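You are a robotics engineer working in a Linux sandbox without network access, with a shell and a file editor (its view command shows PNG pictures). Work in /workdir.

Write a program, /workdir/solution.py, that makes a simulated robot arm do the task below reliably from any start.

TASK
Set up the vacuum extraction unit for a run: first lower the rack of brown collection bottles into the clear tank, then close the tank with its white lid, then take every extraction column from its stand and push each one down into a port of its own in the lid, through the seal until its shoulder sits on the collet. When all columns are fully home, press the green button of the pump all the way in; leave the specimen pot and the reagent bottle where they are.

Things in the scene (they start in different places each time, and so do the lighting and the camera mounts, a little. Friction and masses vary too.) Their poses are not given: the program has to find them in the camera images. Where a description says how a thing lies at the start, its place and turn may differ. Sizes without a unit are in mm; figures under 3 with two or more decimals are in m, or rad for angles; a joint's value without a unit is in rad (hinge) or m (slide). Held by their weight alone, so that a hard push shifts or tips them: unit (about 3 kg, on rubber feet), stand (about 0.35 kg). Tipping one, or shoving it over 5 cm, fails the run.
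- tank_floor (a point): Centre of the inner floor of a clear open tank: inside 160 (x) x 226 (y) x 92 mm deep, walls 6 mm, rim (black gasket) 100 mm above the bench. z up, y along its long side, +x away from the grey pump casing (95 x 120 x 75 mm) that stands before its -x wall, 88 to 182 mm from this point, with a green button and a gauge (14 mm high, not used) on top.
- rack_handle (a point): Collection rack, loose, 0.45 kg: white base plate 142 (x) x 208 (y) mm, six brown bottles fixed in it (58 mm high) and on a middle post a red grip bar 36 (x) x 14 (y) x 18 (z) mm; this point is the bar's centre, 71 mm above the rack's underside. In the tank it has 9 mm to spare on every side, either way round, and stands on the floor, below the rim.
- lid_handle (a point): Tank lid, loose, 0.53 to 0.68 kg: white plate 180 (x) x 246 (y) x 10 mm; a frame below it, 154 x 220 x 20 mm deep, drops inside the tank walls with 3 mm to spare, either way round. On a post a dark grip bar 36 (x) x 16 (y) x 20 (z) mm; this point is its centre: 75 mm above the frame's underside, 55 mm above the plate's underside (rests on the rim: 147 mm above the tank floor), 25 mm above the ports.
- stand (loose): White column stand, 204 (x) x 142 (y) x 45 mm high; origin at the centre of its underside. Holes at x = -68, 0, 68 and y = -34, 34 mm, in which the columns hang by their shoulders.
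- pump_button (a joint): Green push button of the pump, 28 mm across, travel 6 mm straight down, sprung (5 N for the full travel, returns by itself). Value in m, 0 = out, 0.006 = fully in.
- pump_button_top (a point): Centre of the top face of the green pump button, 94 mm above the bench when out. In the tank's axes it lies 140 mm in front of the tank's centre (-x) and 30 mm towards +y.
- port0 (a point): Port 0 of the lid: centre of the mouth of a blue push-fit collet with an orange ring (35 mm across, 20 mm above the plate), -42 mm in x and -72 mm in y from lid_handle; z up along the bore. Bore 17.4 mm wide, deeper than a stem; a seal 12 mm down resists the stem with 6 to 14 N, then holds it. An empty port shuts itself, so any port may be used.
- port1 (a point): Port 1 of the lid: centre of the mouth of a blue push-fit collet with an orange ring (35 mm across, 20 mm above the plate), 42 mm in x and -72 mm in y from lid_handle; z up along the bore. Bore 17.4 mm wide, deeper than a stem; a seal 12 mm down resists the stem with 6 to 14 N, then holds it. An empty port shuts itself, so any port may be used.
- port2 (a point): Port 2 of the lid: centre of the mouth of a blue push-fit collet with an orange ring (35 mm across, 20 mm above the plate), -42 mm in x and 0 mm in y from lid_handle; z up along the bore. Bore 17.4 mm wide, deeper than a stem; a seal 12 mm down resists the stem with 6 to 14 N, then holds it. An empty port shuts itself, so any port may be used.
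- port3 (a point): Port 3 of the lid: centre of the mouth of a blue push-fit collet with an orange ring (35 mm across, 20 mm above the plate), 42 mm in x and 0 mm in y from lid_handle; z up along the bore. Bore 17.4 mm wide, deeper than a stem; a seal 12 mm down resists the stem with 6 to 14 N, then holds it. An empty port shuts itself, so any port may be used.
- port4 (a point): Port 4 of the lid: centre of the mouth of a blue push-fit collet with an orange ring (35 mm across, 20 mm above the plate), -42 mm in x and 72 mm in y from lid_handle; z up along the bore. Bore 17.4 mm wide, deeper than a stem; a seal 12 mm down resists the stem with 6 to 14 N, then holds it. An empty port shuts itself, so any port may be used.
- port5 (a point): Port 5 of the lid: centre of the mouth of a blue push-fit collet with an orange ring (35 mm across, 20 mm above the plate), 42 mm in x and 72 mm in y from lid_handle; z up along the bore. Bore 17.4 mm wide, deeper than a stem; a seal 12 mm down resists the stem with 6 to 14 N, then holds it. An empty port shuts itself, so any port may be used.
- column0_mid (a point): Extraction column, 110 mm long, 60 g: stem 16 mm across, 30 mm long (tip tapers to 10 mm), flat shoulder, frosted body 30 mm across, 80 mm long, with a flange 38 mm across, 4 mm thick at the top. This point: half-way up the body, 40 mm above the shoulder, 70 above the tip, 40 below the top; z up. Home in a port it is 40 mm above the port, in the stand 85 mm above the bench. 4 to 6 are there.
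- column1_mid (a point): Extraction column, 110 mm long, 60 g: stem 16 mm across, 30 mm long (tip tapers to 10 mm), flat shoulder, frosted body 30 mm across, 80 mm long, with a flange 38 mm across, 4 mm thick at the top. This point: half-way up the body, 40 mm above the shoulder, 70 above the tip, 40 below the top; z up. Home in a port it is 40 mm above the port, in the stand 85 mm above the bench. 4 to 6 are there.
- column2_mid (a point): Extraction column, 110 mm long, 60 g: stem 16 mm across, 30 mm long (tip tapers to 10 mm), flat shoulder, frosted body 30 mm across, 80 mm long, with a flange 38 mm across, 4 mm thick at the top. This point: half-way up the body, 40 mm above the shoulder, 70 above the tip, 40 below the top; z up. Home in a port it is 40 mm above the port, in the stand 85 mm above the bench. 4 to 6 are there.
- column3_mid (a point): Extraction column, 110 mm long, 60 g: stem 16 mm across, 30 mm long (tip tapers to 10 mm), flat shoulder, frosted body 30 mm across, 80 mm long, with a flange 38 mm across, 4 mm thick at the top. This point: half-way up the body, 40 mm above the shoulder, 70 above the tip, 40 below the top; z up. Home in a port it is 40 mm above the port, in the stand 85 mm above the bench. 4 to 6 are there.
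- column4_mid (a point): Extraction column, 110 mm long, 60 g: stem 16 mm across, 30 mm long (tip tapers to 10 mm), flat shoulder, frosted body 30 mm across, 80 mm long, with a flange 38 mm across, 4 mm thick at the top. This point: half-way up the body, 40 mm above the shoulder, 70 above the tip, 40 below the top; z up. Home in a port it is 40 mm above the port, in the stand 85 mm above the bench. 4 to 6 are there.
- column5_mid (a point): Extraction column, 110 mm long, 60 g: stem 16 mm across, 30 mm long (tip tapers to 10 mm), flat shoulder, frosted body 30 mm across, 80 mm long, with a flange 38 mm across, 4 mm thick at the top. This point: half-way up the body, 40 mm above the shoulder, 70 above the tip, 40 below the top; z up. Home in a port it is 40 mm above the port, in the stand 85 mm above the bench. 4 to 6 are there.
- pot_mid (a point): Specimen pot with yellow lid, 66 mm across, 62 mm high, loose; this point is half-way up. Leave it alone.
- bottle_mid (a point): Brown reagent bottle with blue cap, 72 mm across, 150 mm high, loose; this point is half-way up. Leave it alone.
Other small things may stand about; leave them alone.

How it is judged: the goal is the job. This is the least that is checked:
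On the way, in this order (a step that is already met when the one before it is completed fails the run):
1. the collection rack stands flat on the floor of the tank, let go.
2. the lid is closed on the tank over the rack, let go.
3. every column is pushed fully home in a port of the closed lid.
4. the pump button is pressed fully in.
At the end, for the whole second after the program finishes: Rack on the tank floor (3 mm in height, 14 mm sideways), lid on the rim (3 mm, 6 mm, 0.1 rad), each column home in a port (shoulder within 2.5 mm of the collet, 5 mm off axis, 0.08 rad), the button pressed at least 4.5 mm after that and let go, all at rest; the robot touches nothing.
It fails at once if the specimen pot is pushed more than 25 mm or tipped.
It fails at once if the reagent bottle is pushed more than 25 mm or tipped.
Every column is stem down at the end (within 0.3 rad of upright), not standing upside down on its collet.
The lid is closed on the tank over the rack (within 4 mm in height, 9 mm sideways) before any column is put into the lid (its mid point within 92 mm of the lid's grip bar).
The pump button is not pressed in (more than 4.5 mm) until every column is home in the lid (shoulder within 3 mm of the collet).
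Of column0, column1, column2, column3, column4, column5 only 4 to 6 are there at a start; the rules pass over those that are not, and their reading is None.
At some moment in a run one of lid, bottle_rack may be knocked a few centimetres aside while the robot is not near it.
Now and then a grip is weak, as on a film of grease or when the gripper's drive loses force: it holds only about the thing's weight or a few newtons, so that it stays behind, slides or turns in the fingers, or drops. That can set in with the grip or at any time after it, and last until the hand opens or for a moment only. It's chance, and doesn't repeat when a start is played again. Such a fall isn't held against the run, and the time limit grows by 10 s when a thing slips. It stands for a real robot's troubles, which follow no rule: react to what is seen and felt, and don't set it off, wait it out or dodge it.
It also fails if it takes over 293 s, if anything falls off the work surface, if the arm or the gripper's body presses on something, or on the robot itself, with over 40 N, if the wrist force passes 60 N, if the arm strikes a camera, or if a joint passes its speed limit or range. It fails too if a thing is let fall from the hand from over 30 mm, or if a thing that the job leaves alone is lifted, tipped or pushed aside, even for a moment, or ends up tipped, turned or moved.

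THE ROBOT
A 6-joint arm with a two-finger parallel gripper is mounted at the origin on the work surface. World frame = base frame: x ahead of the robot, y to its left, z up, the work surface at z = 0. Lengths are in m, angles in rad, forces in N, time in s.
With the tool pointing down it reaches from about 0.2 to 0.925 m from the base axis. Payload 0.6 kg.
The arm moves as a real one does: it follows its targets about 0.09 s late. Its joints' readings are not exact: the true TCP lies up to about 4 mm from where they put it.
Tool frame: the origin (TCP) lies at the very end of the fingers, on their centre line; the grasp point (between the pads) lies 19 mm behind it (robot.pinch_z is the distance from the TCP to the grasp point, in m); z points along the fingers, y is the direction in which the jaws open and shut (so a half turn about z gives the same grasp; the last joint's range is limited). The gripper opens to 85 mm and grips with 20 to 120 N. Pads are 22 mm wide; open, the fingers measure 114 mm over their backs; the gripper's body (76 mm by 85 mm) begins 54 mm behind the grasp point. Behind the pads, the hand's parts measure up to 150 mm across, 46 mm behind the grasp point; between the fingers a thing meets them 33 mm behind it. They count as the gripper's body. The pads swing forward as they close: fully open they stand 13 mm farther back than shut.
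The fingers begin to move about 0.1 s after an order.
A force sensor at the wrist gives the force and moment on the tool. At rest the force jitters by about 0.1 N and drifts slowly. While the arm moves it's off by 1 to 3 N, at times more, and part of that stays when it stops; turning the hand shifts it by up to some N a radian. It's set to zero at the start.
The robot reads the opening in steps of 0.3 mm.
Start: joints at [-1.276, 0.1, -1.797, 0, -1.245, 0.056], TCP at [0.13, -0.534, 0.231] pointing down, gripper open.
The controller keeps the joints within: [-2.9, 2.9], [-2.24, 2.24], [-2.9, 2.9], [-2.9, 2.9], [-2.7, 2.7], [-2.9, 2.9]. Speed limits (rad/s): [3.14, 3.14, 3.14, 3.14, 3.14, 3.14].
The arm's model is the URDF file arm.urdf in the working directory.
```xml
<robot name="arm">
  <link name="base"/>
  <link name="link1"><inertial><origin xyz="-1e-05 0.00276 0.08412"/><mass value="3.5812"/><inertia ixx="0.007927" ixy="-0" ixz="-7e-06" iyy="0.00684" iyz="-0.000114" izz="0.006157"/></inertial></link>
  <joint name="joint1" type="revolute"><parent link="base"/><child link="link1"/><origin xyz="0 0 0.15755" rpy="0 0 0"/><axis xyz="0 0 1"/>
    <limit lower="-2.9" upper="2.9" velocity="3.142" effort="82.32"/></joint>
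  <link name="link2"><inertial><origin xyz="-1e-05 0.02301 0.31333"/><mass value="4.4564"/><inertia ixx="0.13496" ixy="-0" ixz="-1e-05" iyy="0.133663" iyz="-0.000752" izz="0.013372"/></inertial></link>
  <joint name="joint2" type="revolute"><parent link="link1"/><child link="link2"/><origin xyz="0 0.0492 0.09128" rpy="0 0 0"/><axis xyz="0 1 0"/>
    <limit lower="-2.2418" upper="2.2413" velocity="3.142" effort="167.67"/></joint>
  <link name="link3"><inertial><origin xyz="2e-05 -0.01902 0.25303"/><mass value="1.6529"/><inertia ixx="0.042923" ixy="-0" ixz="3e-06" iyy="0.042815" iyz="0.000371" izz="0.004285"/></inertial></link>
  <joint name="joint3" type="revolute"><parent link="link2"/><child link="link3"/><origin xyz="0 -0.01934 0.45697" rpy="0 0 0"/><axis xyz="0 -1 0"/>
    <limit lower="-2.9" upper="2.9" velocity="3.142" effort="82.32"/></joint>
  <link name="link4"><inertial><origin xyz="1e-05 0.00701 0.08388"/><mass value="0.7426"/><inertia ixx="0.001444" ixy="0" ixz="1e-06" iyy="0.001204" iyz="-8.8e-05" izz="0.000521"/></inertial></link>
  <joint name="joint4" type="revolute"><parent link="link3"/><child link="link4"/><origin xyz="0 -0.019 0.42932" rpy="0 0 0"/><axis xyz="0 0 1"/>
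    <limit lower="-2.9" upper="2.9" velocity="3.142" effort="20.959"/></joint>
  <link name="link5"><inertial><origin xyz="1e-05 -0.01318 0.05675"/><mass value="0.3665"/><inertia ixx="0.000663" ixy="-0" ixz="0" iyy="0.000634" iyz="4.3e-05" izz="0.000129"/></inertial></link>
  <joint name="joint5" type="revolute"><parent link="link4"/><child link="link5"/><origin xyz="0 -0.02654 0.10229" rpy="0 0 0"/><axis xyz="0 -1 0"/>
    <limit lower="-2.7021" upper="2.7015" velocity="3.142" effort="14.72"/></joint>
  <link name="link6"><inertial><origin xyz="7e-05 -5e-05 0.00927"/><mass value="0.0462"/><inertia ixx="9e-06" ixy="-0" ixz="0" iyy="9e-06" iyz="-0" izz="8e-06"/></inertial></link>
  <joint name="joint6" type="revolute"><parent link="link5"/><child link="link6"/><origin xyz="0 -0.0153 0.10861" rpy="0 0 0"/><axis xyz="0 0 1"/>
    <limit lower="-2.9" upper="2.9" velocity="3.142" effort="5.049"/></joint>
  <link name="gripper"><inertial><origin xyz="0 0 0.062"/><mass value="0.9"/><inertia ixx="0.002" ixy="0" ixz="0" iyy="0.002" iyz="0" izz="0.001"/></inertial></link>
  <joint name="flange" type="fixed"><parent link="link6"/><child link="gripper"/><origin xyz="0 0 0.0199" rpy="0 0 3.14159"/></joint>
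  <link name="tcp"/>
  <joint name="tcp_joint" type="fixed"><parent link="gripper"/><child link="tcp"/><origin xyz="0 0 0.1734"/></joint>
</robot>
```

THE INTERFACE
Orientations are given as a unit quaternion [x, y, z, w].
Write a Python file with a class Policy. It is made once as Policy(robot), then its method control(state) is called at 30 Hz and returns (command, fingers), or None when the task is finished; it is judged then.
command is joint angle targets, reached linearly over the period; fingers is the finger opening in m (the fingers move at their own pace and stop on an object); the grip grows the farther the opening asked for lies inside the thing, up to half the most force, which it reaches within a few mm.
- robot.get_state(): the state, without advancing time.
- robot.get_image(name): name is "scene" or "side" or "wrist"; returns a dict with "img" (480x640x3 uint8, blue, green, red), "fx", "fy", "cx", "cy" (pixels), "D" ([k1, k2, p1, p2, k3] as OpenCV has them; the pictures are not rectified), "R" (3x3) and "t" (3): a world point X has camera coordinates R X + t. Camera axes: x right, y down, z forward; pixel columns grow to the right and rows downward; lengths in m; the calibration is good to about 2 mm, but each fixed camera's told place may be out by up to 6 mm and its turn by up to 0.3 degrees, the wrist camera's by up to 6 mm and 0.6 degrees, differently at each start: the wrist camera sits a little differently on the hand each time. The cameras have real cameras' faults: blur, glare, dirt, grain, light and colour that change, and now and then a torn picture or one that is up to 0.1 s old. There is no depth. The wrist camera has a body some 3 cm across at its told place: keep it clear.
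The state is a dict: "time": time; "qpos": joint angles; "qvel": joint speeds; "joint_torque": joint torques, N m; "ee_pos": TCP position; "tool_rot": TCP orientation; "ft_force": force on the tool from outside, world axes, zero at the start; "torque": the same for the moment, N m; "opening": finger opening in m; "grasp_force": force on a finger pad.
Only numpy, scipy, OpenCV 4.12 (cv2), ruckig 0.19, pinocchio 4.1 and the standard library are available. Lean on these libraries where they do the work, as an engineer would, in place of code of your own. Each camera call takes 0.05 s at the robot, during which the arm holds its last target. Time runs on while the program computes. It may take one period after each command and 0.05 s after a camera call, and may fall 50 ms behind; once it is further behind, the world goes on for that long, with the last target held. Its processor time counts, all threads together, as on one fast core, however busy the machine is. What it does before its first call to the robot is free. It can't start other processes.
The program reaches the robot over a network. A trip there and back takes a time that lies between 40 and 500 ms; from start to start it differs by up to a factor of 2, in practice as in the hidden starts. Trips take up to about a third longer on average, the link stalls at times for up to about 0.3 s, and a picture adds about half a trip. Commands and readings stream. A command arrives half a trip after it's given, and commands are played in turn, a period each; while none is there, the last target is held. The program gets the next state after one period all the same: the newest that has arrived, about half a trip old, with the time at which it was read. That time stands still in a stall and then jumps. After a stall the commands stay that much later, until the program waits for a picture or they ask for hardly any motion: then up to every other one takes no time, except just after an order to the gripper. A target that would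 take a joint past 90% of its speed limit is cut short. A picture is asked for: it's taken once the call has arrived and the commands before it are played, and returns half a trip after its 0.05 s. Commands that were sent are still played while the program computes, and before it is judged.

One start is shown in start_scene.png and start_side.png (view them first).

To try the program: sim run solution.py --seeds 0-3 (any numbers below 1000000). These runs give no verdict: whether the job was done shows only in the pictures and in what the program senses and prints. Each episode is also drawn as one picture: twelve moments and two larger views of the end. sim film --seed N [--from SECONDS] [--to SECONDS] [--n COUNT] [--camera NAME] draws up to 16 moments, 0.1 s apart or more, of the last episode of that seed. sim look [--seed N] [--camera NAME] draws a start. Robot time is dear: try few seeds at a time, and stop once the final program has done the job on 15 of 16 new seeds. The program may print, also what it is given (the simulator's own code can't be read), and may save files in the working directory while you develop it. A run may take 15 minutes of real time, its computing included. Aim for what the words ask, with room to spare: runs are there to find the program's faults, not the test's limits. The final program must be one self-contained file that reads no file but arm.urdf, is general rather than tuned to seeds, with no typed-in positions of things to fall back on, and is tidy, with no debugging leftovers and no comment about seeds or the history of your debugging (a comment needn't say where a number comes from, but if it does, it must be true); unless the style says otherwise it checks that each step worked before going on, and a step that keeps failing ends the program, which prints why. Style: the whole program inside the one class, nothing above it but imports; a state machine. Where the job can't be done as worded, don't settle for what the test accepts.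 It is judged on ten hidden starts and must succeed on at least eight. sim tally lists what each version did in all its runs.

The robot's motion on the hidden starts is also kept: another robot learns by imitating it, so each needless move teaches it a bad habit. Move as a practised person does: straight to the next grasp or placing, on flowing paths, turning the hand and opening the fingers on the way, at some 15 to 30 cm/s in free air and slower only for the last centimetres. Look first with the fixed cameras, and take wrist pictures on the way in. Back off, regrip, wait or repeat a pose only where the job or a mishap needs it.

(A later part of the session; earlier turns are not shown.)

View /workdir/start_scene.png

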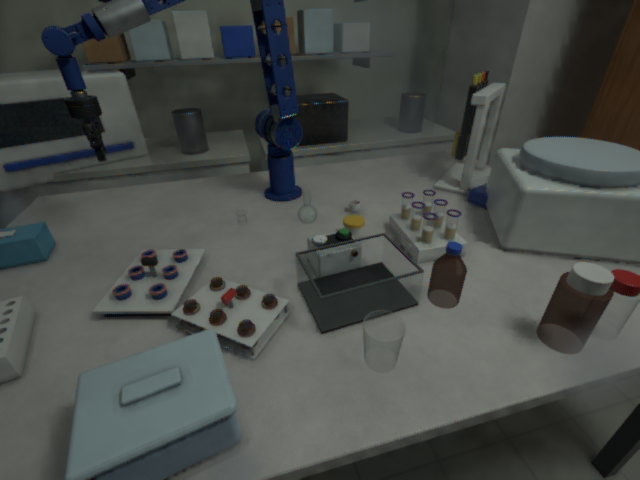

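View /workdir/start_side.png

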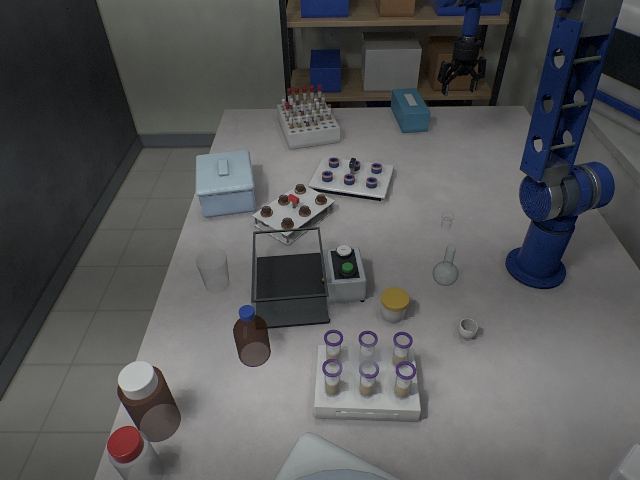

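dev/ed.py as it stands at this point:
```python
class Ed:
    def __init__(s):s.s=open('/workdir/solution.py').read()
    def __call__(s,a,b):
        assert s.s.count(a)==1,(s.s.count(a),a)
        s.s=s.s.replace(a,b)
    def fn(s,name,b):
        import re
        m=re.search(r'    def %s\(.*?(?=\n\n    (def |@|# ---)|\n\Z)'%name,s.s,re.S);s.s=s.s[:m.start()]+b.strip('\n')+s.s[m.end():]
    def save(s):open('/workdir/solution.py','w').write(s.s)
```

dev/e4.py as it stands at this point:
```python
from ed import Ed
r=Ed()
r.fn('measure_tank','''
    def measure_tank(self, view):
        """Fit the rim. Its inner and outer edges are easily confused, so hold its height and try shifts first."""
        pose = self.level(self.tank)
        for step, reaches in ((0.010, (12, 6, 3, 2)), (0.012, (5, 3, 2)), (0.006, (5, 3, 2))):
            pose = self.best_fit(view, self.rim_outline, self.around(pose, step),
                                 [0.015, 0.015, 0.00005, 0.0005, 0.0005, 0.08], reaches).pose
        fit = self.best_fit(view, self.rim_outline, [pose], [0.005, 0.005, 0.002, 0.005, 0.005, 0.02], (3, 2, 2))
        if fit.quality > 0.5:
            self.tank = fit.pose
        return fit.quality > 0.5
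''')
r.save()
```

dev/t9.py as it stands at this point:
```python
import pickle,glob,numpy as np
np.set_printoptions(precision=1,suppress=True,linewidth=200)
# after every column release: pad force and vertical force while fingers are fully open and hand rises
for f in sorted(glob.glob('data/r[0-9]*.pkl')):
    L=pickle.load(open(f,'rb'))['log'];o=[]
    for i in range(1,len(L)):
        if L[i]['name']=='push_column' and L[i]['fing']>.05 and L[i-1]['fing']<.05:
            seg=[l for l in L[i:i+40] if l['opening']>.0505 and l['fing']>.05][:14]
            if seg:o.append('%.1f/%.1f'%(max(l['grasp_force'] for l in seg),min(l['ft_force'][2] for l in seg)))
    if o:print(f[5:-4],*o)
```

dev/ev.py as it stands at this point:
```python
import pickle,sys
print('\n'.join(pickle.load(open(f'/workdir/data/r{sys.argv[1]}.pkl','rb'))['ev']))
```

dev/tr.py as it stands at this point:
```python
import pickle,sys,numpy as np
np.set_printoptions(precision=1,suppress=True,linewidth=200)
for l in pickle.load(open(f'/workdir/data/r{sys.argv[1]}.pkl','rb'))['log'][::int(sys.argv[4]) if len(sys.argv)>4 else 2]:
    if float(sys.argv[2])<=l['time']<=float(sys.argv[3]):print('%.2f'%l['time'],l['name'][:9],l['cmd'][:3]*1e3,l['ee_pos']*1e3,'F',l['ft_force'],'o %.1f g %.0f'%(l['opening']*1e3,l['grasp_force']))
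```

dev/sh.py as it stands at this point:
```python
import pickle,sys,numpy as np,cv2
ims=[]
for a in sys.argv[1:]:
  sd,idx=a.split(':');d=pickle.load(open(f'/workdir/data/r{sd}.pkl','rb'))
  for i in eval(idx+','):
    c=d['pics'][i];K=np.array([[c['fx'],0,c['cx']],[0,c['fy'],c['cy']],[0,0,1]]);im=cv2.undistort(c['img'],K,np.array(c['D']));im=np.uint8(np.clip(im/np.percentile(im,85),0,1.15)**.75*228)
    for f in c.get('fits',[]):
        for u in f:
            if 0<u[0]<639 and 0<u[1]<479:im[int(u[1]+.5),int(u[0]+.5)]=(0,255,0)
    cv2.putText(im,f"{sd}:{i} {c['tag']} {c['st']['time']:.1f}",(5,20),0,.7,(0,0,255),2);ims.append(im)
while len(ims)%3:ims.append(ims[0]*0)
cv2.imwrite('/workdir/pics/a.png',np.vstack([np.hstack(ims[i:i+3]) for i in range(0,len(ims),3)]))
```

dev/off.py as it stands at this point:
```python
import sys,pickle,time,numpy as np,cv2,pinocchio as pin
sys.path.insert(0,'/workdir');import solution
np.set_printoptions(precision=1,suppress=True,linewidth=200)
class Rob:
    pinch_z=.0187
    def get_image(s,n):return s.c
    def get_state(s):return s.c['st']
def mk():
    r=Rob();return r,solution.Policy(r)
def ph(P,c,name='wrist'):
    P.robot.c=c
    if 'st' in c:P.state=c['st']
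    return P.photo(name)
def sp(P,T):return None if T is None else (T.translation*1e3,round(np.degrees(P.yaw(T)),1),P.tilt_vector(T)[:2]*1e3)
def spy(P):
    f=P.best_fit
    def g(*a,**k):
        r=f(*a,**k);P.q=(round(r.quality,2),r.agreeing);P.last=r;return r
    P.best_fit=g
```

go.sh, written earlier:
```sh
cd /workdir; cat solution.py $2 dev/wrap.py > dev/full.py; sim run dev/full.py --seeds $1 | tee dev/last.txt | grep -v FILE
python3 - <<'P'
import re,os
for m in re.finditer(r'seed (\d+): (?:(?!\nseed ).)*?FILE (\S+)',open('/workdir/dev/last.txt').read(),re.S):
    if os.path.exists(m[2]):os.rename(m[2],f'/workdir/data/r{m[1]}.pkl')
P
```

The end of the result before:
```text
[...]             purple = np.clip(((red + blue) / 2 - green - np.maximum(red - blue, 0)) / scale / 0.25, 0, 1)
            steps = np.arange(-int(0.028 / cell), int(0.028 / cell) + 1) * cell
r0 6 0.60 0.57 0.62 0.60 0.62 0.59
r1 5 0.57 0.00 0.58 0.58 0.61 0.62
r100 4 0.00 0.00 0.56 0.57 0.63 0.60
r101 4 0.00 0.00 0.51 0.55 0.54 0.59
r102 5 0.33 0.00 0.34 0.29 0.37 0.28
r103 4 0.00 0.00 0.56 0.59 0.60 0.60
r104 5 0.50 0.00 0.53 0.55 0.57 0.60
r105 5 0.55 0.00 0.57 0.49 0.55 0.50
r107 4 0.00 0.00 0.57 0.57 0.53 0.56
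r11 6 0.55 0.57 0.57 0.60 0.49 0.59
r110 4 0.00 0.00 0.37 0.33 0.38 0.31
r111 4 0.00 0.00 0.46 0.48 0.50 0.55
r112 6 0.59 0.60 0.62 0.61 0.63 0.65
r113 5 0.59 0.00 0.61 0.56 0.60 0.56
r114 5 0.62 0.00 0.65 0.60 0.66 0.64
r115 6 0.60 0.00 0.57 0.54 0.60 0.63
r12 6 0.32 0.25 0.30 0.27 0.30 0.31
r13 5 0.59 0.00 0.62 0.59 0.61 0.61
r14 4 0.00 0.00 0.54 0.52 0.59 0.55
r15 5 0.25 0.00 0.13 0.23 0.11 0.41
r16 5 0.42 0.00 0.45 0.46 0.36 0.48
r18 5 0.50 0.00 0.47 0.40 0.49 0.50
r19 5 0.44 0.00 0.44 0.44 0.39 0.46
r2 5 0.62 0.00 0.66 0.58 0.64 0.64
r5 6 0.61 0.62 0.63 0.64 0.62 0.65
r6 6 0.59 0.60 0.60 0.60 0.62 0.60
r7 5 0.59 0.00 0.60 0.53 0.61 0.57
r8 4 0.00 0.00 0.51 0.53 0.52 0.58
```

```bash
cd /workdir && cat > dev/e4.py <<'E'
from ed import *
r=Ed()
r('''    OPEN = 0.052
''','''    OPEN, WIDE = 0.052, 0.064
''')
r('''        self.columns, self.ports, self.filled = [], [], []
''','''        self.columns, self.ports, self.filled, self.unconfirmed = [], [], [], []
''')
r('''            self.fingers = self.OPEN
            yield from self.wait(4)
''','''            self.fingers = self.WIDE          # short of the seal the column leans when it is let go
            yield from self.wait(4)
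''')
r('''            felt_home = at_stop and height() < -0.0007
            yield from self.ease_off()
            yield from self.release()
            if felt_home:
                return self.next_column()
        return "check_column"
''','''            felt_home = at_stop and height() < -0.0007
            if (yield from self.release_column()) and felt_home:
                return self.next_column()
        return "check_column"

    def release_column(self):
        """Sink a little while letting go, or the pads hook the flange as they draw back. True if none did."""
        yield from self.ease_off(0.003)
        yield from self.release()
        if self.state["grasp_force"] < 1:
            return True
        self.fingers = self.WIDE
        yield from self.move([(self.target - 0.005 * self.UP, self.SLOW, 0)])
        return False
''')
r('''            self.goal = self.column_grip(home, self.target[3])
''','''            self.goal = self.column_grip(home, self.target[3])
''')
r('''        self.filled.append(self.ports.pop(0))
        self.columns.pop(0)
''','''        self.filled.append(self.ports.pop(0))
        self.unconfirmed.append(self.filled[-1])
        self.columns.pop(0)
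''')
r('''        legs = self.route(above, self.clear_height(above, 0.035)) + [(grip, self.NEAR, 0.01)]
        if (yield from self.move(legs, self.force_guard(10))):
''','''        legs = self.route(above, self.clear_height(above, 0.035)) + [(grip, self.NEAR, 0.01)]
        if (yield from self.move(legs, self.force_guard(10))):
''')
r('''        """Go to above the button, see that the stand is empty and measure the button."""''','''        """Go to above the button, see that all columns are in the lid and measure the button."""''')
r('''        view = yield from self.look()
        if not self.stand_empty and self.find_flanges([self.photo("side")]):
            return self.retry("emptying the stand", "a column is still in it", "survey_stand")
''','''        view, side = (yield from self.look()), self.photo("side")
        if not self.stand_empty and self.find_flanges([side]):
            return self.retry("emptying the stand", "a column is still in it", "survey_stand")
        if not self.confirm_columns(side):
            return "inspect_lid"
''')
r('''    def press_button(self):
''','''    def inspect_lid(self):
        """The side camera misses a column in the lid: look for it from above."""
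        hover = self.view_point(self.column_home(self.unconfirmed[0]), self.target[3])
        yield from self.travel(hover, hover[2])
        if self.confirm_columns((yield from self.look())):
            return "approach_button"
        return self.retry("checking the lid", "a column is missing from its port", "inspect_lid")

    def press_button(self):
''')
r('''        # Stand back so that the fingers hide no column; after a miscount, look from another place.
        aside = (0, 0.04, -0.04)[(self.failures["counting the columns"] + self.failures["emptying the stand"]) % 3]
        place = self.flat_pose(self.stand.translation, self.stand_yaw()).act(np.array([-0.035, aside, 0.085]))
        hover = self.coordinates_at(place, self.stand_yaw())
''','''        miscounts = self.failures["counting the columns"] + self.failures["emptying the stand"]
        hover = self.view_point(self.stand.translation, self.stand_yaw(), miscounts)
''')
r('''self.view_point(self.column_home(self.unconfirmed[0]), self.target[3])''','''self.view_point(self.column_home(self.unconfirmed[0]), self.target[3], self.failures["checking the lid"])''')
r('''    def column_home(self, port):
''','''    def view_point(self, place, yaw, attempt):
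        """Above a place and back from it, so that the fingers hide no flange; each attempt looks from elsewhere."""
        offset = np.array([-0.035, (0, 0.04, -0.04)[attempt % 3], 0.085])
        return self.coordinates_at(self.flat_pose(place, yaw).act(offset), yaw)

    def column_home(self, port):
''')
r('''        hover = self.view_point(self.column_home(self.unconfirmed[0]), self.target[3], self.failures["checking the lid"])
''','''        top = self.column_home(self.unconfirmed[0])
        hover = self.view_point(top, self.target[3], self.failures["checking the lid"])
''')
r.fn('ease_off','''    def ease_off(self, lead=0.0005):
        """Take the spring out of the arm, so that the hand sinks by only this lead when it lets go."""
        yield from self.move([(self.raised(self.state["ee_pos"][2] - lead), self.NEAR, 0)])
''')
r('''    # ------------------------------------------------------------------ exact poses from edges
''','''    def confirm_columns(self, view):
        """Tick off the filled ports over which this picture shows a flange; true when none is left."""
        def shows_flange(port):
            score = self.plan_feature([view], "ring", self.column_home(port) - [0.044, 0.044, 0], (45, 45), 0.002)
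            return score[15:30, 15:30].max() > 0.06

        self.unconfirmed = [port for port in self.unconfirmed if not shows_flange(port)]
        return not self.unconfirmed

    # ------------------------------------------------------------------ exact poses from edges
''')
r('''        top = self.columns[0]
        grip = ''','''        top = self.columns[0]
        self.fingers = self.OPEN
        grip = ''')
r.save()
E
python3 dev/e4.py; awk 'length>120' solution.py
cat > dev/x3.py <<'E'


class Policy(Policy):
    """Test only: loosen the grip in the first push of every column; blind the side camera's last check."""
    def push_column(s):
        if not s.failures[s.column_step()]: s.fingers = (0.0335, 0.0345, 0.034)[len(s.filled) % 3]
        return (yield from super().push_column())
    def confirm_columns(s, v):
        return super().confirm_columns(v) if hasattr(v, 'hand') or not s.unconfirmed else False
E
bash dev/go.sh 115-116 dev/x3.py; python3 dev/t9.py | tail -9 | grep r11; python3 dev/t9.py | grep -E "r11[56]"
```

```text
seed 115: ran (50.11 s, 0.32 s of it while the program computed)
  peaks (forces smoothed over 0.04 s; joint_speed as a share of its limit): {'wrist_N': 28.22, 'joint_speed': 0.24}
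  printed:
    5.8 Trying carrying the rack again: it slipped out of the fingers.
    8.8 Trying carrying the rack again: it slipped out of the fingers.
    37.0 Trying column 1 again: it stood proud of its collet.
    47.1 Trying column 2 again: it was not seen in its port.
    47.5 Trying column 2 again: it was not seen in its port.
    47.9 Trying column 2 again: it was not seen in its port.
    48.2 Trying column 2 again: it was not seen in its port.
    48.5 Stopped: column 2 failed 5 times, last because it was not seen in its port.
seed 116: ran (43.29 s, 0.28 s of it while the program computed)
  peaks (forces smoothed over 0.04 s; joint_speed as a share of its limit): {'wrist_N': 26.02, 'joint_speed': 0.2}
  printed:
    29.9 Trying column 1 again: it stood proud of its collet.
    40.2 Trying column 2 again: it was not seen in its port.
    40.6 Trying column 2 again: it was not seen in its port.
    41.0 Trying column 2 again: it was not seen in its port.
    41.4 Trying column 2 again: it was not seen in its port.
    41.7 Stopped: column 2 failed 5 times, last because it was not seen in its port.
seed 115 drawn, picture: /workdir/pics/film_66_115.png
seed 116 drawn, picture: /workdir/pics/film_66_116.png
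2 run
r115 0.0/-0.5 0.0/-1.2 0.0/-0.6
r116 0.0/-0.3 0.0/-1.1 1.4/-3.1
```

```bash
cd /workdir && python3 dev/ev.py 115 | tail -32 | cut -c1-130; python3 dev/tr.py 115 44 47.3 3;python3 dev/tr.py 116 37 40.3 3; python3 dev/sh.py 115:-8,-7,-6,-5 116:-8,-7,-6,-5,-1
```

View /workdir/pics/a.png

```text
33.9 > align_column tcp [637.2  25.1 220.8] F [-0.2 -0.1 -1.1] open 32.6 g 25
34.1    pic 12 held_outline q 0.71 72 [636.8  25.2 253.3] yaw 30.2 tilt [16.1 -2. ] hand [ -0.5   0.2 -42.8]
34.1    pic 12 lid q 0.93 210 [607.9 107.7 155.3] yaw -9.9 tilt [ 4.  -2.3] hand [ 16.3 -85.5  55.2]
34.1 > push_column tcp [636.6  25.5 211.3] F [ 0.3 -0.  -1.5] open 32.6 g 25
35.7 > check_column tcp [636.3  29.2 177.7] F [ 0.3 -0.1 -0.5] open 63.8 g 0 dz 10.3
35.8    pic 13 flange q 0.82 54 [647.2  29.7 223.9] yaw 30.2 tilt [-3.8  9.6] ABOVE 13.6
37.0 RETRY column 1 it stood proud of its collet push_column
37.0 > push_column tcp [647.4  29.8 180.2] F [-0.3 -0.2  1. ] open 32.9 g 43
38.9 > check_column tcp [636.9  30.  165.2] F [ 0. -0. -0.] open 40.8 g 0 dz -1.4
39.1    pic 14 flange q 0.77 51 [635.1  28.9 209.3] yaw 30.2 tilt [ 2.9 -2.3] ABOVE -1.0
39.1 > grip_column tcp [635.5  29.9 162.9] F [ 0.4 -0.4  0. ] open 52.0 g 0 dz -3.7
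42.7 > carry_column tcp [537.6 328.5  80.8] F [ 0.1 -0.   0.8] open 32.9 g 27
45.2 > align_column tcp [553.5  43.5 221.7] F [ 0.2  0.2 -1.6] open 32.6 g 25
45.4    pic 15 held_outline q 0.70 71 [552.1  43.1 253.7] yaw 30.2 tilt [ 3.6 -6.6] hand [ -1.6   0.1 -42.4]
45.4    pic 15 lid q 0.99 176 [607.7 106.4 155.8] yaw -10.0 tilt [ 2.9 -0.3] hand [ 78.5 -26.6  55.3]
45.4 > push_column tcp [552.9  43.8 212.3] F [ 0.6 -0.  -2. ] open 32.6 g 25
47.0 > check_column tcp [554.1  43.4 178.2] F [ 0.3  0.1 -0.6] open 63.8 g 0 dz 9.8
47.1    pic 16 flange q 0.14 9 [551.9  42.7 217.4] yaw 30.2 tilt [-0.1  0.2] ABOVE 6.6
47.1 RETRY column 2 it was not seen in its port check_column
47.1 > check_column tcp [554.4  43.4 181.9] F [ 0.6 -0.   0.6] open 64.2 g 0 dz 13.6
47.5    pic 17 flange q 0.12 8 [552.8  43.5 220.3] yaw 30.2 tilt [0.1 0.2] ABOVE 9.5
47.5 RETRY column 2 it was not seen in its port check_column
47.5 > check_column tcp [554.7  43.5 183.1] F [ 0.4 -0.1 -0. ] open 64.2 g 0 dz 14.8
47.9    pic 18 flange q 0.12 8 [553.4  42.7 215.3] yaw 30.2 tilt [ 0.2 -0. ] ABOVE 4.5
47.9 RETRY column 2 it was not seen in its port check_column
47.9 > check_column tcp [554.8  43.5 183.4] F [ 0.4 -0.3  0.3] open 64.2 g 0 dz 15.0
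48.2    pic 19 flange q 0.11 7 [553.6  43.8 216.4] yaw 30.2 tilt [-0.2 -0.1] ABOVE 5.6
48.2 RETRY column 2 it was not seen in its port check_column
48.2 > check_column tcp [554.8  43.5 183.4] F [ 0.3 -0.1  0.3] open 64.2 g 0 dz 15.0
48.5    pic 20 flange q 0.11 7 [553.5  42.6 215.3] yaw 30.2 tilt [ 0.3 -0. ] ABOVE 4.5
48.5 RETRY column 2 it was not seen in its port check_column
48.5 > stopped tcp [554.8  43.5 183.4] F [ 0.5 -0.3  0.2] open 64.2 g 0
44.03 carry_col [543.3 229.9 248.8] [539.  301.  248.7] F [ 0.2  0.9 -0.5] o 32.6 g 25
44.13 carry_col [545.  200.  248.8] [540.2 274.8 248. ] F [ 0.6 -0.3  0.6] o 32.6 g 25
44.23 carry_col [546.7 170.  248.8] [541.8 247.5 248.1] F [ 1.   0.1 -1.1] o 32.6 g 25
44.33 carry_col [548.4 140.1 248.8] [543.7 214.7 248.3] F [ 1.7  0.2 -0.3] o 32.6 g 25
44.42 carry_col [550.1 110.1 248.8] [545.1 189.6 248.4] F [ 1.3 -1.6 -0.3] o 32.6 g 25
44.52 carry_col [551.8  81.9 248.8] [546.8 159.7 248.4] F [ 0.2 -0.4 -1.1] o 32.6 g 25
44.63 carry_col [553.   60.5 248.8] [548.7 124.7 248.4] F [ 0.2  0.  -1.2] o 32.6 g 25
44.73 carry_col [553.7  48.1 247.3] [550.3  95.4 248.4] F [ 0.5 -0.9 -0.3] o 32.6 g 25
44.83 carry_col [553.9  44.  239.7] [551.7  70.  248.4] F [-0.4 -1.2 -0.7] o 32.6 g 25
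44.93 carry_col [553.9  43.8 227.5] [552.7  52.6 248.1] F [-0.4 -1.  -0.1] o 32.6 g 25
45.03 carry_col [553.9  43.8 216.7] [553.8  44.6 244.8] F [-0.2 -0.6  0.3] o 32.6 g 25
45.13 carry_col [553.9  43.8 212.4] [554.2  43.4 234.8] F [-0.3 -0.4 -0.6] o 32.6 g 25
45.23 align_col [553.9  43.8 212.1] [553.5  43.5 221.7] F [ 0.2  0.2 -1.6] o 32.6 g 25
45.33 align_col [553.9  43.8 212.1] [553.   43.7 213. ] F [ 0.7 -0.2 -1.9] o 32.6 g 25
45.64 push_colu [554.5  43.6 211.1] [553.6  44.  211.4] F [ 0.4 -0.3 -0.5] o 32.6 g 25
45.75 push_colu [554.8  43.5 206.7] [553.7  44.  211.6] F [ 0.5  0.  -0.3] o 32.6 g 25
45.84 push_colu [554.8  43.5 201.7] [554.1  44.1 211.8] F [ 0.2 -0.3 -0.1] o 34.5 g 3
45.95 push_colu [554.8  43.5 196.7] [555.5  44.3 209.5] F [ 0.3 -0.1 -0.5] o 34.5 g 3
46.04 push_colu [554.8  43.5 191.7] [555.6  44.2 205. ] F [ 0.8  0.4 -0.6] o 34.5 g 3
46.15 push_colu [554.8  43.5 186.7] [555.   44.  198.7] F [ 0.8 -0.3 -0.8] o 34.5 g 3
46.25 push_colu [554.8  43.5 183.5] [554.9  43.8 193.4] F [ 0.2 -0.4 -0.1] o 34.5 g 3
46.35 push_colu [554.8  43.5 181.5] [554.9  43.7 188.4] F [ 0.5 -0.3  0.1] o 34.5 g 3
46.45 push_colu [554.8  43.5 179. ] [554.7  43.5 184.2] F [ 0.5 -0.  -0.4] o 34.5 g 3
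46.55 push_colu [554.8  43.5 178.2] [554.9  43.5 182.3] F [0.1 0.1 0.9] o 34.5 g 2
46.64 push_colu [554.8  43.5 178.2] [555.4  43.6 180.9] F [0.5 0.3 2.4] o 34.5 g 1
46.74 push_colu [554.8  43.5 180.2] [555.3  43.6 179.1] F [ 1.   0.3 -0.1] o 35.2 g 0
46.84 push_colu [554.8  43.5 183. ] [554.6  43.5 178. ] F [0.3 0.1 0. ] o 49.0 g 0
46.94 push_colu [554.8  43.5 183.4] [554.4  43.4 177.9] F [ 0.2  0.2 -0.1] o 63.2 g 0
47.05 check_col [554.8  43.5 183.4] [553.9  43.4 180. ] F [ 0.3 -0.2  0.3] o 64.2 g 0
37.01 carry_col [509.9  78.  248.9] [465.9 163.9 244.4] F [-1.2  0.7  0.5] o 32.6 g 25
37.11 carry_col [523.6  51.3 248.9] [470.4 155.9 249.2] F [-1.8  1.3 -0.5] o 32.6 g 25
37.19 carry_col [537.3  24.6 248.9] [476.6 142.8 249.4] F [-1.4  1.2 -0.2] o 32.6 g 25
37.30 carry_col [551.   -2.1 248.9] [488.8 118.4 249. ] F [-1.1  0.7 -1.1] o 32.6 g 25
37.41 carry_col [564.6 -28.4 248.9] [503.5  89.8 248.9] F [ 0.   0.1 -0.3] o 32.6 g 25
37.50 carry_col [576.2 -50.9 248.9] [516.2  65.  248.9] F [-1.   0.1 -0.2] o 32.6 g 25
37.61 carry_col [583.8 -65.8 248.5] [531.1  35.9 248.9] F [-0.4  0.5 -0.9] o 32.6 g 25
37.70 carry_col [587.4 -72.8 244.2] [543.6  11.4 248.9] F [-0.6 -0.3 -0.5] o 32.6 g 25
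37.81 carry_col [588.1 -74.  233.3] [558.4 -17.4 248.8] F [ 0.2 -0.6 -0.4] o 32.6 g 25
37.91 carry_col [588.1 -74.  221. ] [571.1 -42.1 248.7] F [ 0.9 -1.2  0.3] o 32.6 g 25
38.01 carry_col [588.1 -74.  213.1] [580.6 -60.8 248.4] F [ 0.   0.7 -1.2] o 32.6 g 25
38.02 carry_col [588.1 -74.  211.5] [581.2 -62.  248.4] F [ 0.   0.6 -0.8] o 32.6 g 25
38.19 align_col [588.1 -74.  211.5] [588.3 -74.1 240.6] F [-1.   0.  -0.1] o 32.6 g 25
38.29 push_colu [588.1 -74.  211.5] [588.3 -74.2 228.8] F [-0.8  0.2  0.3] o 32.6 g 25
38.78 push_colu [588.7 -74.2 210.3] [587.8 -73.7 211.2] F [-0.3  0.5 -0.3] o 32.6 g 25
38.88 push_colu [588.8 -74.3 205.8] [587.9 -73.7 211.3] F [-0.4  0.3 -0.4] o 32.6 g 25
38.98 push_colu [588.8 -74.3 200.8] [588.4 -73.8 211.3] F [-0.5  0.5  0.1] o 34.5 g 3
39.08 push_colu [588.8 -74.3 195.8] [589.7 -73.8 208.7] F [-0.8  0.4 -0.2] o 34.5 g 3
39.17 push_colu [588.8 -74.3 190.8] [589.7 -73.9 204.3] F [-0.1  0.4 -0.7] o 34.5 g 3
39.28 push_colu [588.8 -74.3 185.8] [589.1 -73.8 197.7] F [-0.4  0.4 -0.9] o 34.5 g 3
39.38 push_colu [588.8 -74.3 182.3] [588.9 -74.  193. ] F [-0.3  0.4 -0.3] o 34.5 g 3
39.45 push_colu [588.8 -74.3 180.3] [589.  -74.1 190. ] F [-0.1  0.3  0.2] o 34.5 g 3
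39.58 push_colu [588.8 -74.3 177.8] [588.9 -74.2 183.7] F [-0.4  0.1 -0.1] o 34.5 g 2
39.68 push_colu [588.8 -74.3 177. ] [589.  -74.4 181.5] F [-0.2  0.3  1.7] o 34.5 g 2
39.78 push_colu [588.8 -74.3 177. ] [589.5 -74.4 180. ] F [0.3 0.1 2.4] o 34.5 g 1
39.88 push_colu [588.8 -74.3 179. ] [589.2 -74.4 177.9] F [-0.7  0.4  0.2] o 34.5 g 1
39.98 push_colu [588.8 -74.3 181.7] [588.1 -74.3 176.1] F [-0.9  0.7 -3.1] o 46.4 g 1
40.08 check_col [588.8 -74.3 182. ] [587.9 -74.3 176. ] F [-0.5  0.6 -1.3] o 61.2 g 0
40.18 check_col [588.8 -74.3 182. ] [588.1 -74.3 178.8] F [-0.6  0.5 -0.5] o 64.2 g 0
```

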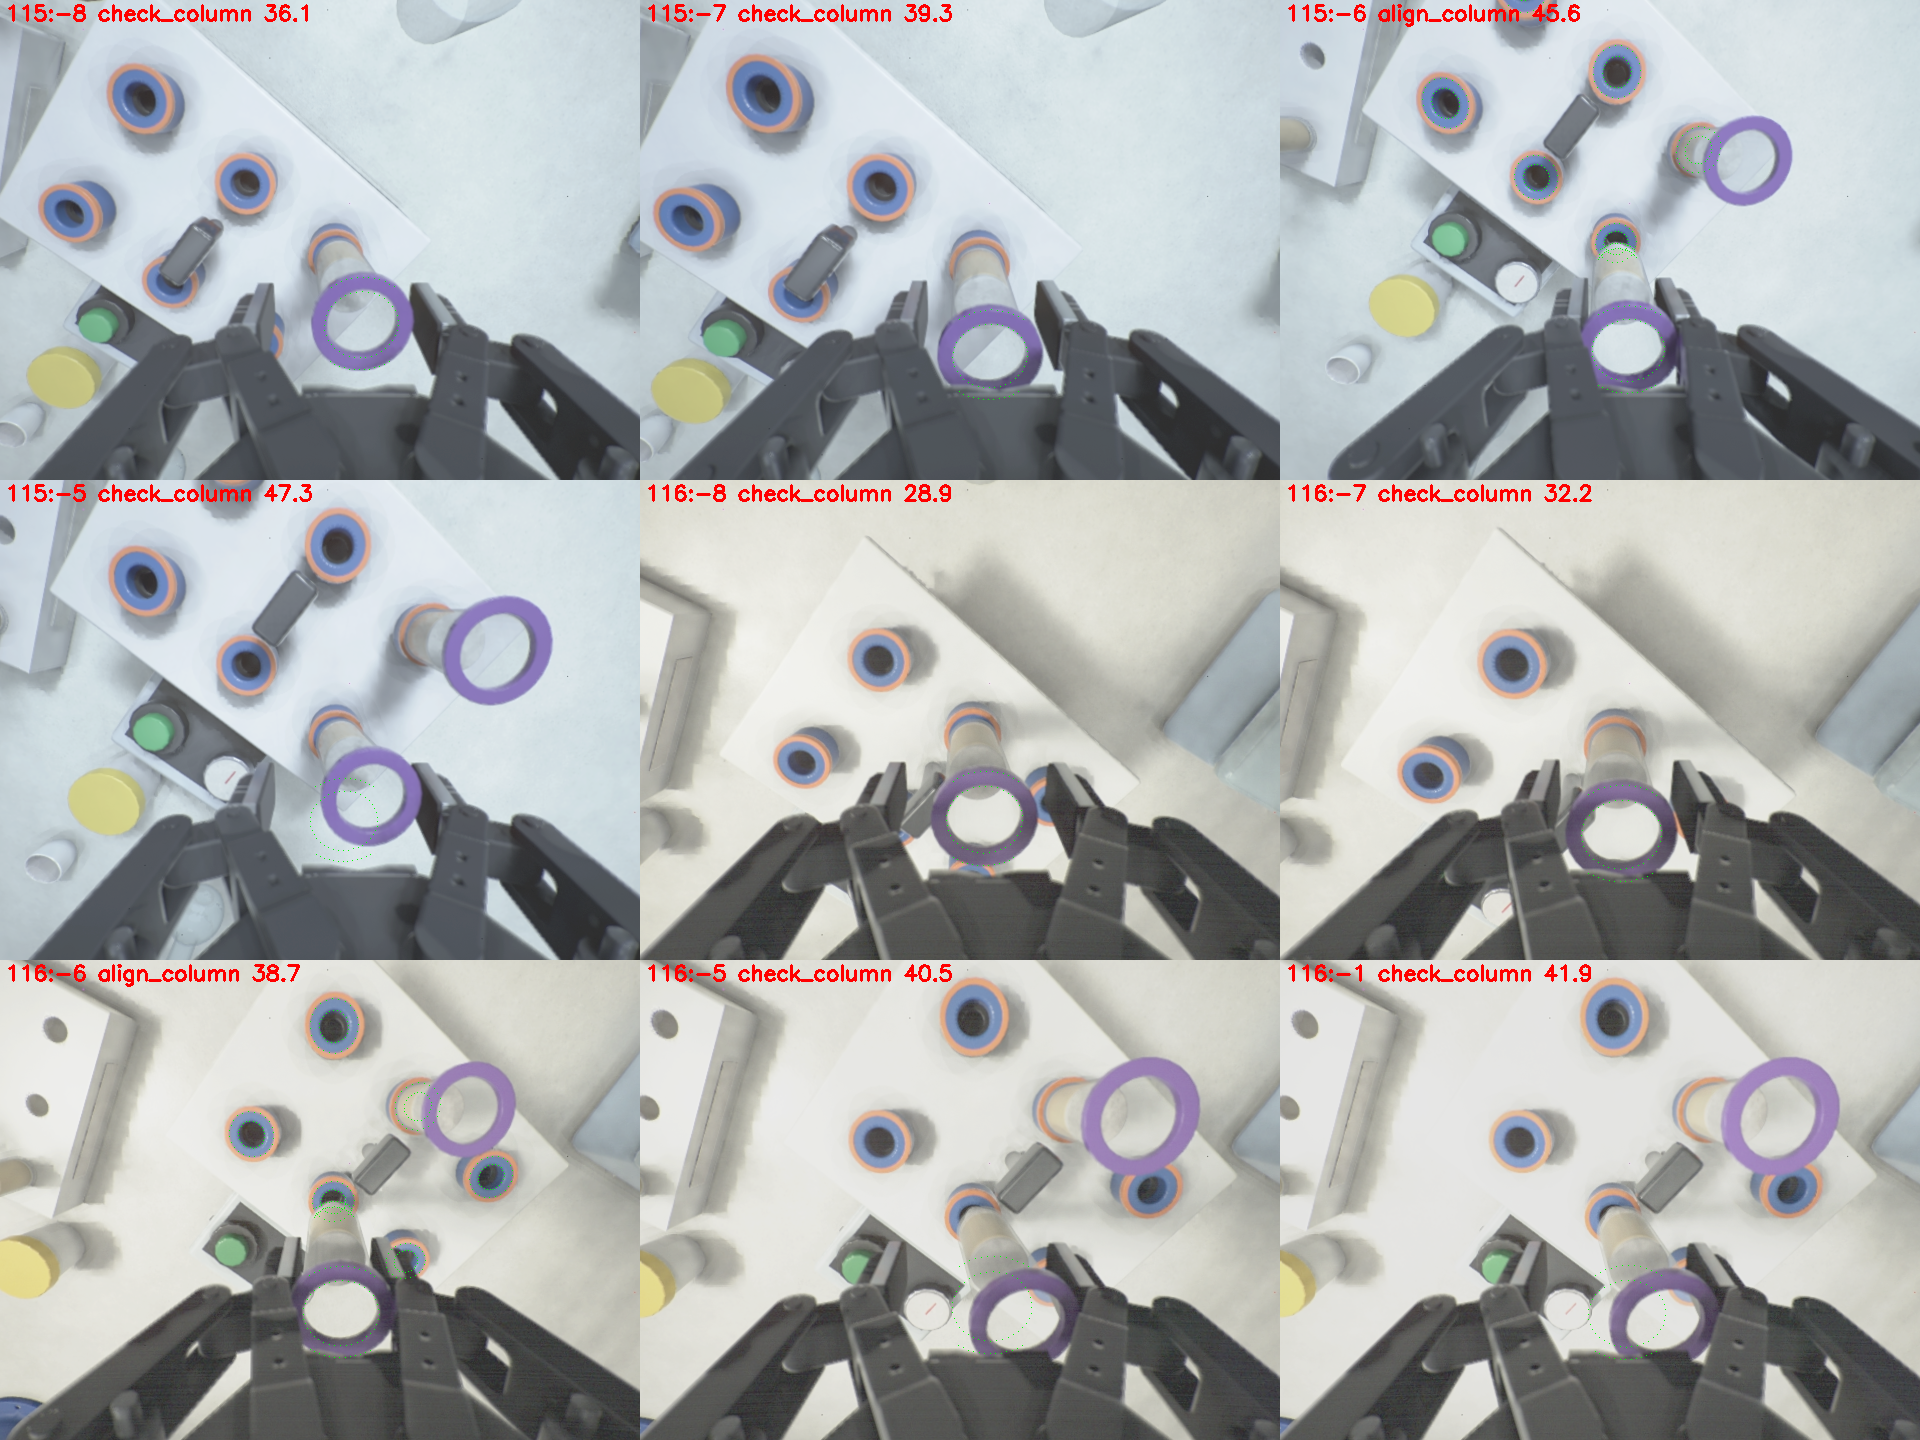

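```bash
cd /workdir && cp data/r115.pkl data/d115.pkl && cp data/r116.pkl data/d116.pkl && cat > dev/e5.py <<'E'
from ed import *
r=Ed()
r('''    OPEN, WIDE = 0.052, 0.064
''','''    OPEN = 0.052
''')
r('''            self.fingers = self.WIDE          # short of the seal the column leans when it is let go
            yield from self.wait(4)
            yield from self.move([(self.goal + self.SEAL_HEIGHT * self.UP, self.NEAR, 0)])
''','''            self.fingers = self.OPEN
            yield from self.wait(4)
            yield from self.move([(self.goal + 0.011 * self.UP, self.NEAR, 0)])
''')
r('''        self.fingers = self.WIDE
''','')
r('''        top = self.columns[0]
        self.fingers = self.OPEN
''','''        top = self.columns[0]
''')
r('''            yield from self.move([(self.column_grip(column, self.target[3]), self.NEAR, 0)])
''','''            # It may lean: meet it half-way and let the pads set it upright.
            top = np.r_[(column + home)[:2] / 2, column[2]]
            yield from self.move([(self.column_grip(top, self.target[3]), self.NEAR, 0)])
''')
r.fn('measure_released_column','''    def measure_released_column(self, view, home):
        """The top of the column between the open fingers, or None. Short of the seal it leans in its port."""
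        body = self.COLUMN_LENGTH - self.STEM_LENGTH
        port = self.flat_pose(home - [0, 0, body], self.target[3])
        starts = [self.shifted(port, [0, 0, body + rise]) for rise in (0, 0.005)]
        for roll, pitch in itertools.product((0, -0.05, 0.05, -0.1, 0.1, -0.15, 0.15), repeat=2):
            leaning = port * pin.SE3(pin.rpy.rpyToMatrix(roll, pitch, 0), np.zeros(3))
            starts.append(self.shifted(leaning, [0, 0, body + 0.012]))
        flange = self.held_outline[self.held_outline[:, 2] == 0]
        fit = self.best_fit(self.unmasked(view), flange, starts, [0.002, 0.002, 0.004, 0.03, 0.03, 0.01])
        return fit.pose.translation.copy() if fit.quality > 0.45 else None
''')
r.save()
E
python3 dev/e5.py; cat > dev/t11.py <<'E'
from off import *
import glob,re
for f in sorted(glob.glob('data/[rd][0-9]*.pkl')):
    D=pickle.load(open(f,'rb'));d=D['pics'];r,P=mk();spy(P)
    if len(d)<9:continue
    for i in(2,3):P.calibrate_wrist(ph(P,d[i]))
    o=[]
    for e in D['ev']:
        m=re.search(r'pic (\d+) (?:held_outline|flange) .*?\[(.*?)\].*ABOVE (\S+)',e)
        if m:
            c=d[int(m[1])];p=np.array(m[2].split(),float)/1e3;p[2]-=float(m[3])/1e3;p[:2]=c['cmd'][:2];P.target=c['cmd'];t=time.time();P.measure_released_column(ph(P,c),p);o.append('%s>%s(%.2f %.2fs)'%(m[3],(P.last.pose.translation-p)*1e3,P.q[0],time.time()-t))
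    if o:print(f,*o)
E
python3 dev/t11.py
```

```text
data/d115.pkl 13.6>[ 9.8 -0.5 11.6](0.98 0.01s) -1.0>[-1.6 -0.4 -0.5](0.77 0.12s) 6.6>[13.1 -2.6 11.7](0.98 0.02s) 9.5>[13.1 -2.8 11.2](0.98 0.02s) 4.5>[13.1 -2.8 11.2](0.98 0.02s) 5.6>[13.1 -2.8 11.2](0.98 0.02s) 4.5>[13.2 -2.8 11.2](0.98 0.02s)
data/d116.pkl 13.3>[ 3.2  0.9 12.2](0.97 0.01s) 0.5>[0.2 1.3 0.4](0.77 0.12s) 19.2>[  7.2 -14.3  16.2](0.47 0.11s) 19.4>[  7.2 -14.1  16.6](0.48 0.11s) 16.6>[  7.2 -14.1  16.7](0.48 0.11s) 16.7>[  7.5 -13.4  18.4](0.52 0.12s) 17.1>[  7.7 -13.2  19.1](0.58 0.11s)
data/r0.pkl -0.1>[ 0.9 -0.7 -0.1](0.91 0.01s) -0.5>[ 0.4 -1.9 -0.6](0.88 0.01s) -0.3>[-0.4 -1.6 -0.3](0.82 0.11s) -0.5>[ 0.3 -0.8 -0.7](0.94 0.01s) -0.5>[-1.  -2.2 -0.6](0.80 0.11s) 0.1>[-0.7 -2.6  0. ](0.76 0.12s)
data/r1.pkl -0.5>[ 0.7 -0.1 -0.8](0.91 0.01s) -0.8>[-0.  -1.1 -1.1](0.85 0.11s) -0.3>[-0.4 -0.5 -1. ](0.77 0.11s) -0.6>[-0.5 -1.3 -0.9](0.89 0.01s) 0.8>[-0.7 -1.6  0.5](0.82 0.12s)
data/r101.pkl 13.9>[-0.5 -0.5 13.8](0.89 0.01s) 0.1>[-0.1 -0.4  0.4](0.83 0.11s)
data/r11.pkl 0.1>[ 0.1  0.5 -0.4](0.94 0.01s) -0.0>[-0.1  0.2 -0.5](0.97 0.01s) -0.1>[-0.7  0.2 -0.6](0.82 0.12s) -0.1>[-1.6 -0.5 -0.7](0.86 0.01s) 0.0>[-1.7 -0.3 -0.6](0.73 0.12s) -0.3>[-1.8 -1.8 -0.8](0.77 0.12s)
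data/r111.pkl 10.7>[ 9.2 -1.3 13.1](0.74 0.11s)
data/r115.pkl 13.6>[ 9.8 -0.5 11.6](0.98 0.01s) -1.0>[-1.6 -0.4 -0.5](0.77 0.12s) 6.6>[13.1 -2.6 11.7](0.98 0.02s) 9.5>[13.1 -2.8 11.2](0.98 0.02s) 4.5>[13.1 -2.8 11.2](0.98 0.02s) 5.6>[13.1 -2.8 11.2](0.98 0.02s) 4.5>[13.2 -2.8 11.2](0.98 0.02s)
data/r116.pkl 13.3>[ 3.2  0.9 12.2](0.97 0.01s) 0.5>[0.2 1.3 0.4](0.77 0.11s) 19.2>[  7.2 -14.3  16.2](0.47 0.12s) 19.4>[  7.2 -14.1  16.6](0.48 0.12s) 16.6>[  7.2 -14.1  16.7](0.48 0.11s) 16.7>[  7.5 -13.4  18.4](0.52 0.11s) 17.1>[  7.7 -13.2  19.1](0.58 0.11s)
data/r12.pkl -1.1>[-0.1 -1.3 -1.4](0.89 0.01s) -0.6>[ 0.7 -0.9 -0.9](0.97 0.01s) -0.6>[ 1.2 -0.6 -1. ](0.92 0.01s) -0.8>[-0.6 -2.3 -1. ](0.89 0.01s) -0.6>[ 0.2 -0.6 -0.1](0.77 0.11s) 0.2>[-0.4 -0.1  0.4](0.83 0.11s)
data/r13.pkl -0.5>[-1.4 -0.8 -0.5](0.88 0.01s) 13.8>[-0.2 -0.2 14.6](0.95 0.01s) 1.6>[-0.3 -0.6 -0.5](0.91 0.01s) 6.2>[1.6 3.8 4.7](0.94 0.01s) 0.9>[-0.7 -1.4 -1. ](0.91 0.01s) -0.6>[-2.5 -1.4 -0.8](0.86 0.01s) 0.0>[-2.1 -1.5 -0.3](0.82 0.11s)
data/r14.pkl -0.2>[ 0.1 -0.8 -0.6](0.91 0.01s) 1.2>[-0.7 -1.1 -0.6](0.80 0.12s) -0.2>[-1.1 -0.8 -0.8](0.98 0.01s) 12.0>[-1.2 -1.2 12.6](0.92 0.01s) 0.1>[ 0.4 -1.4 -0.3](0.82 0.11s)
data/r15.pkl 0.0>[ 2.   0.7 -0.4](1.00 0.01s) -0.7>[ 0.7 -0.6 -1. ](0.89 0.01s) -0.3>[ 0.2 -1.1 -0.4](1.00 0.01s) -0.4>[ 0.4 -0.2 -0.5](0.85 0.12s) -0.3>[-0.3 -1.6 -0.5](0.85 0.11s)
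data/r16.pkl -0.3>[ 0.4 -0.4 -0.9](1.00 0.01s) -0.1>[-0.7 -0.8 -0.3](0.88 0.01s) -0.3>[-1.   0.3 -0.7](0.98 0.01s) -0.2>[-0.8 -0.8 -0.9](0.77 0.11s) 0.4>[-0.8 -0.9  0.3](0.83 0.11s)
data/r17.pkl -0.8>[-0.8 -0.3 -1.1](0.89 0.01s)
data/r18.pkl -0.3>[ 1.2 -0.6 -0.5](0.95 0.01s) -0.8>[ 0.  -1.1 -1.2](0.95 0.01s) -0.6>[ 0.1 -1.7 -0.8](0.97 0.01s) -0.7>[-0.7 -1.9 -0.9](0.80 0.10s) -0.2>[-0.4 -1.   0.3](0.85 0.10s)
data/r19.pkl -0.9>[-0.6 -1.4 -1. ](0.94 0.01s) -0.6>[-1.4 -1.3 -0.7](0.85 0.11s) -0.4>[-1.4 -2.7 -0.7](0.80 0.11s) -0.1>[-2.2 -2.2 -0.7](0.76 0.10s) -0.2>[-2.3 -2.1 -0.5](0.68 0.10s)
data/r2.pkl -0.8>[-0.3 -0.8 -0.6](0.91 0.01s) -0.6>[-1.2 -1.1 -0.6](0.82 0.12s) -0.8>[-1.2 -0.7 -0.6](0.85 0.12s) -0.3>[-1.7 -1.1 -0.6](0.79 0.12s) 0.4>[-1.7 -1.7  0.8](0.70 0.11s)
data/r5.pkl -0.8>[ 0.9 -0.4 -0.7](0.77 0.12s) -0.6>[-0.8 -1.  -0.7](0.77 0.12s) -1.0>[ 0.3 -0.2 -0.9](0.77 0.12s) -1.1>[-0.8 -0.8 -0.6](0.70 0.12s) -1.0>[ 0. -1. -1.](0.79 0.11s) -0.1>[-1.7 -0.7 -0.2](0.76 0.12s)
data/r6.pkl -0.4>[ 1.2 -0.  -0.5](1.00 0.01s) -0.4>[ 1.  -0.7 -0.7](1.00 0.01s) -0.8>[-0.2 -1.  -0.9](0.88 0.01s) -0.3>[ 1.2  0.  -0.6](0.98 0.01s) -0.2>[-0.  -1.3 -0.7](0.80 0.11s) -0.6>[-0.3 -1.7 -0.7](0.77 0.12s)
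data/r7.pkl -0.6>[-0.9 -1.5 -0.9](0.86 0.01s) -0.4>[ 0.2  0.1 -0.9](0.97 0.01s) -0.3>[-1.3 -1.1 -0.2](0.82 0.12s) -0.4>[-1.  -0.4 -1.2](0.83 0.12s) 0.0>[-0.9 -0.5 -0.6](0.83 0.11s)
data/r8.pkl -0.4>[-0.9 -2.2 -0.9](0.80 0.12s) -0.4>[-0.7 -0.4 -1. ](0.89 0.01s) 0.1>[-0.7 -0.9 -0.2](0.73 0.11s) 0.3>[-2.1 -2.  -0.4](0.71 0.12s)
```

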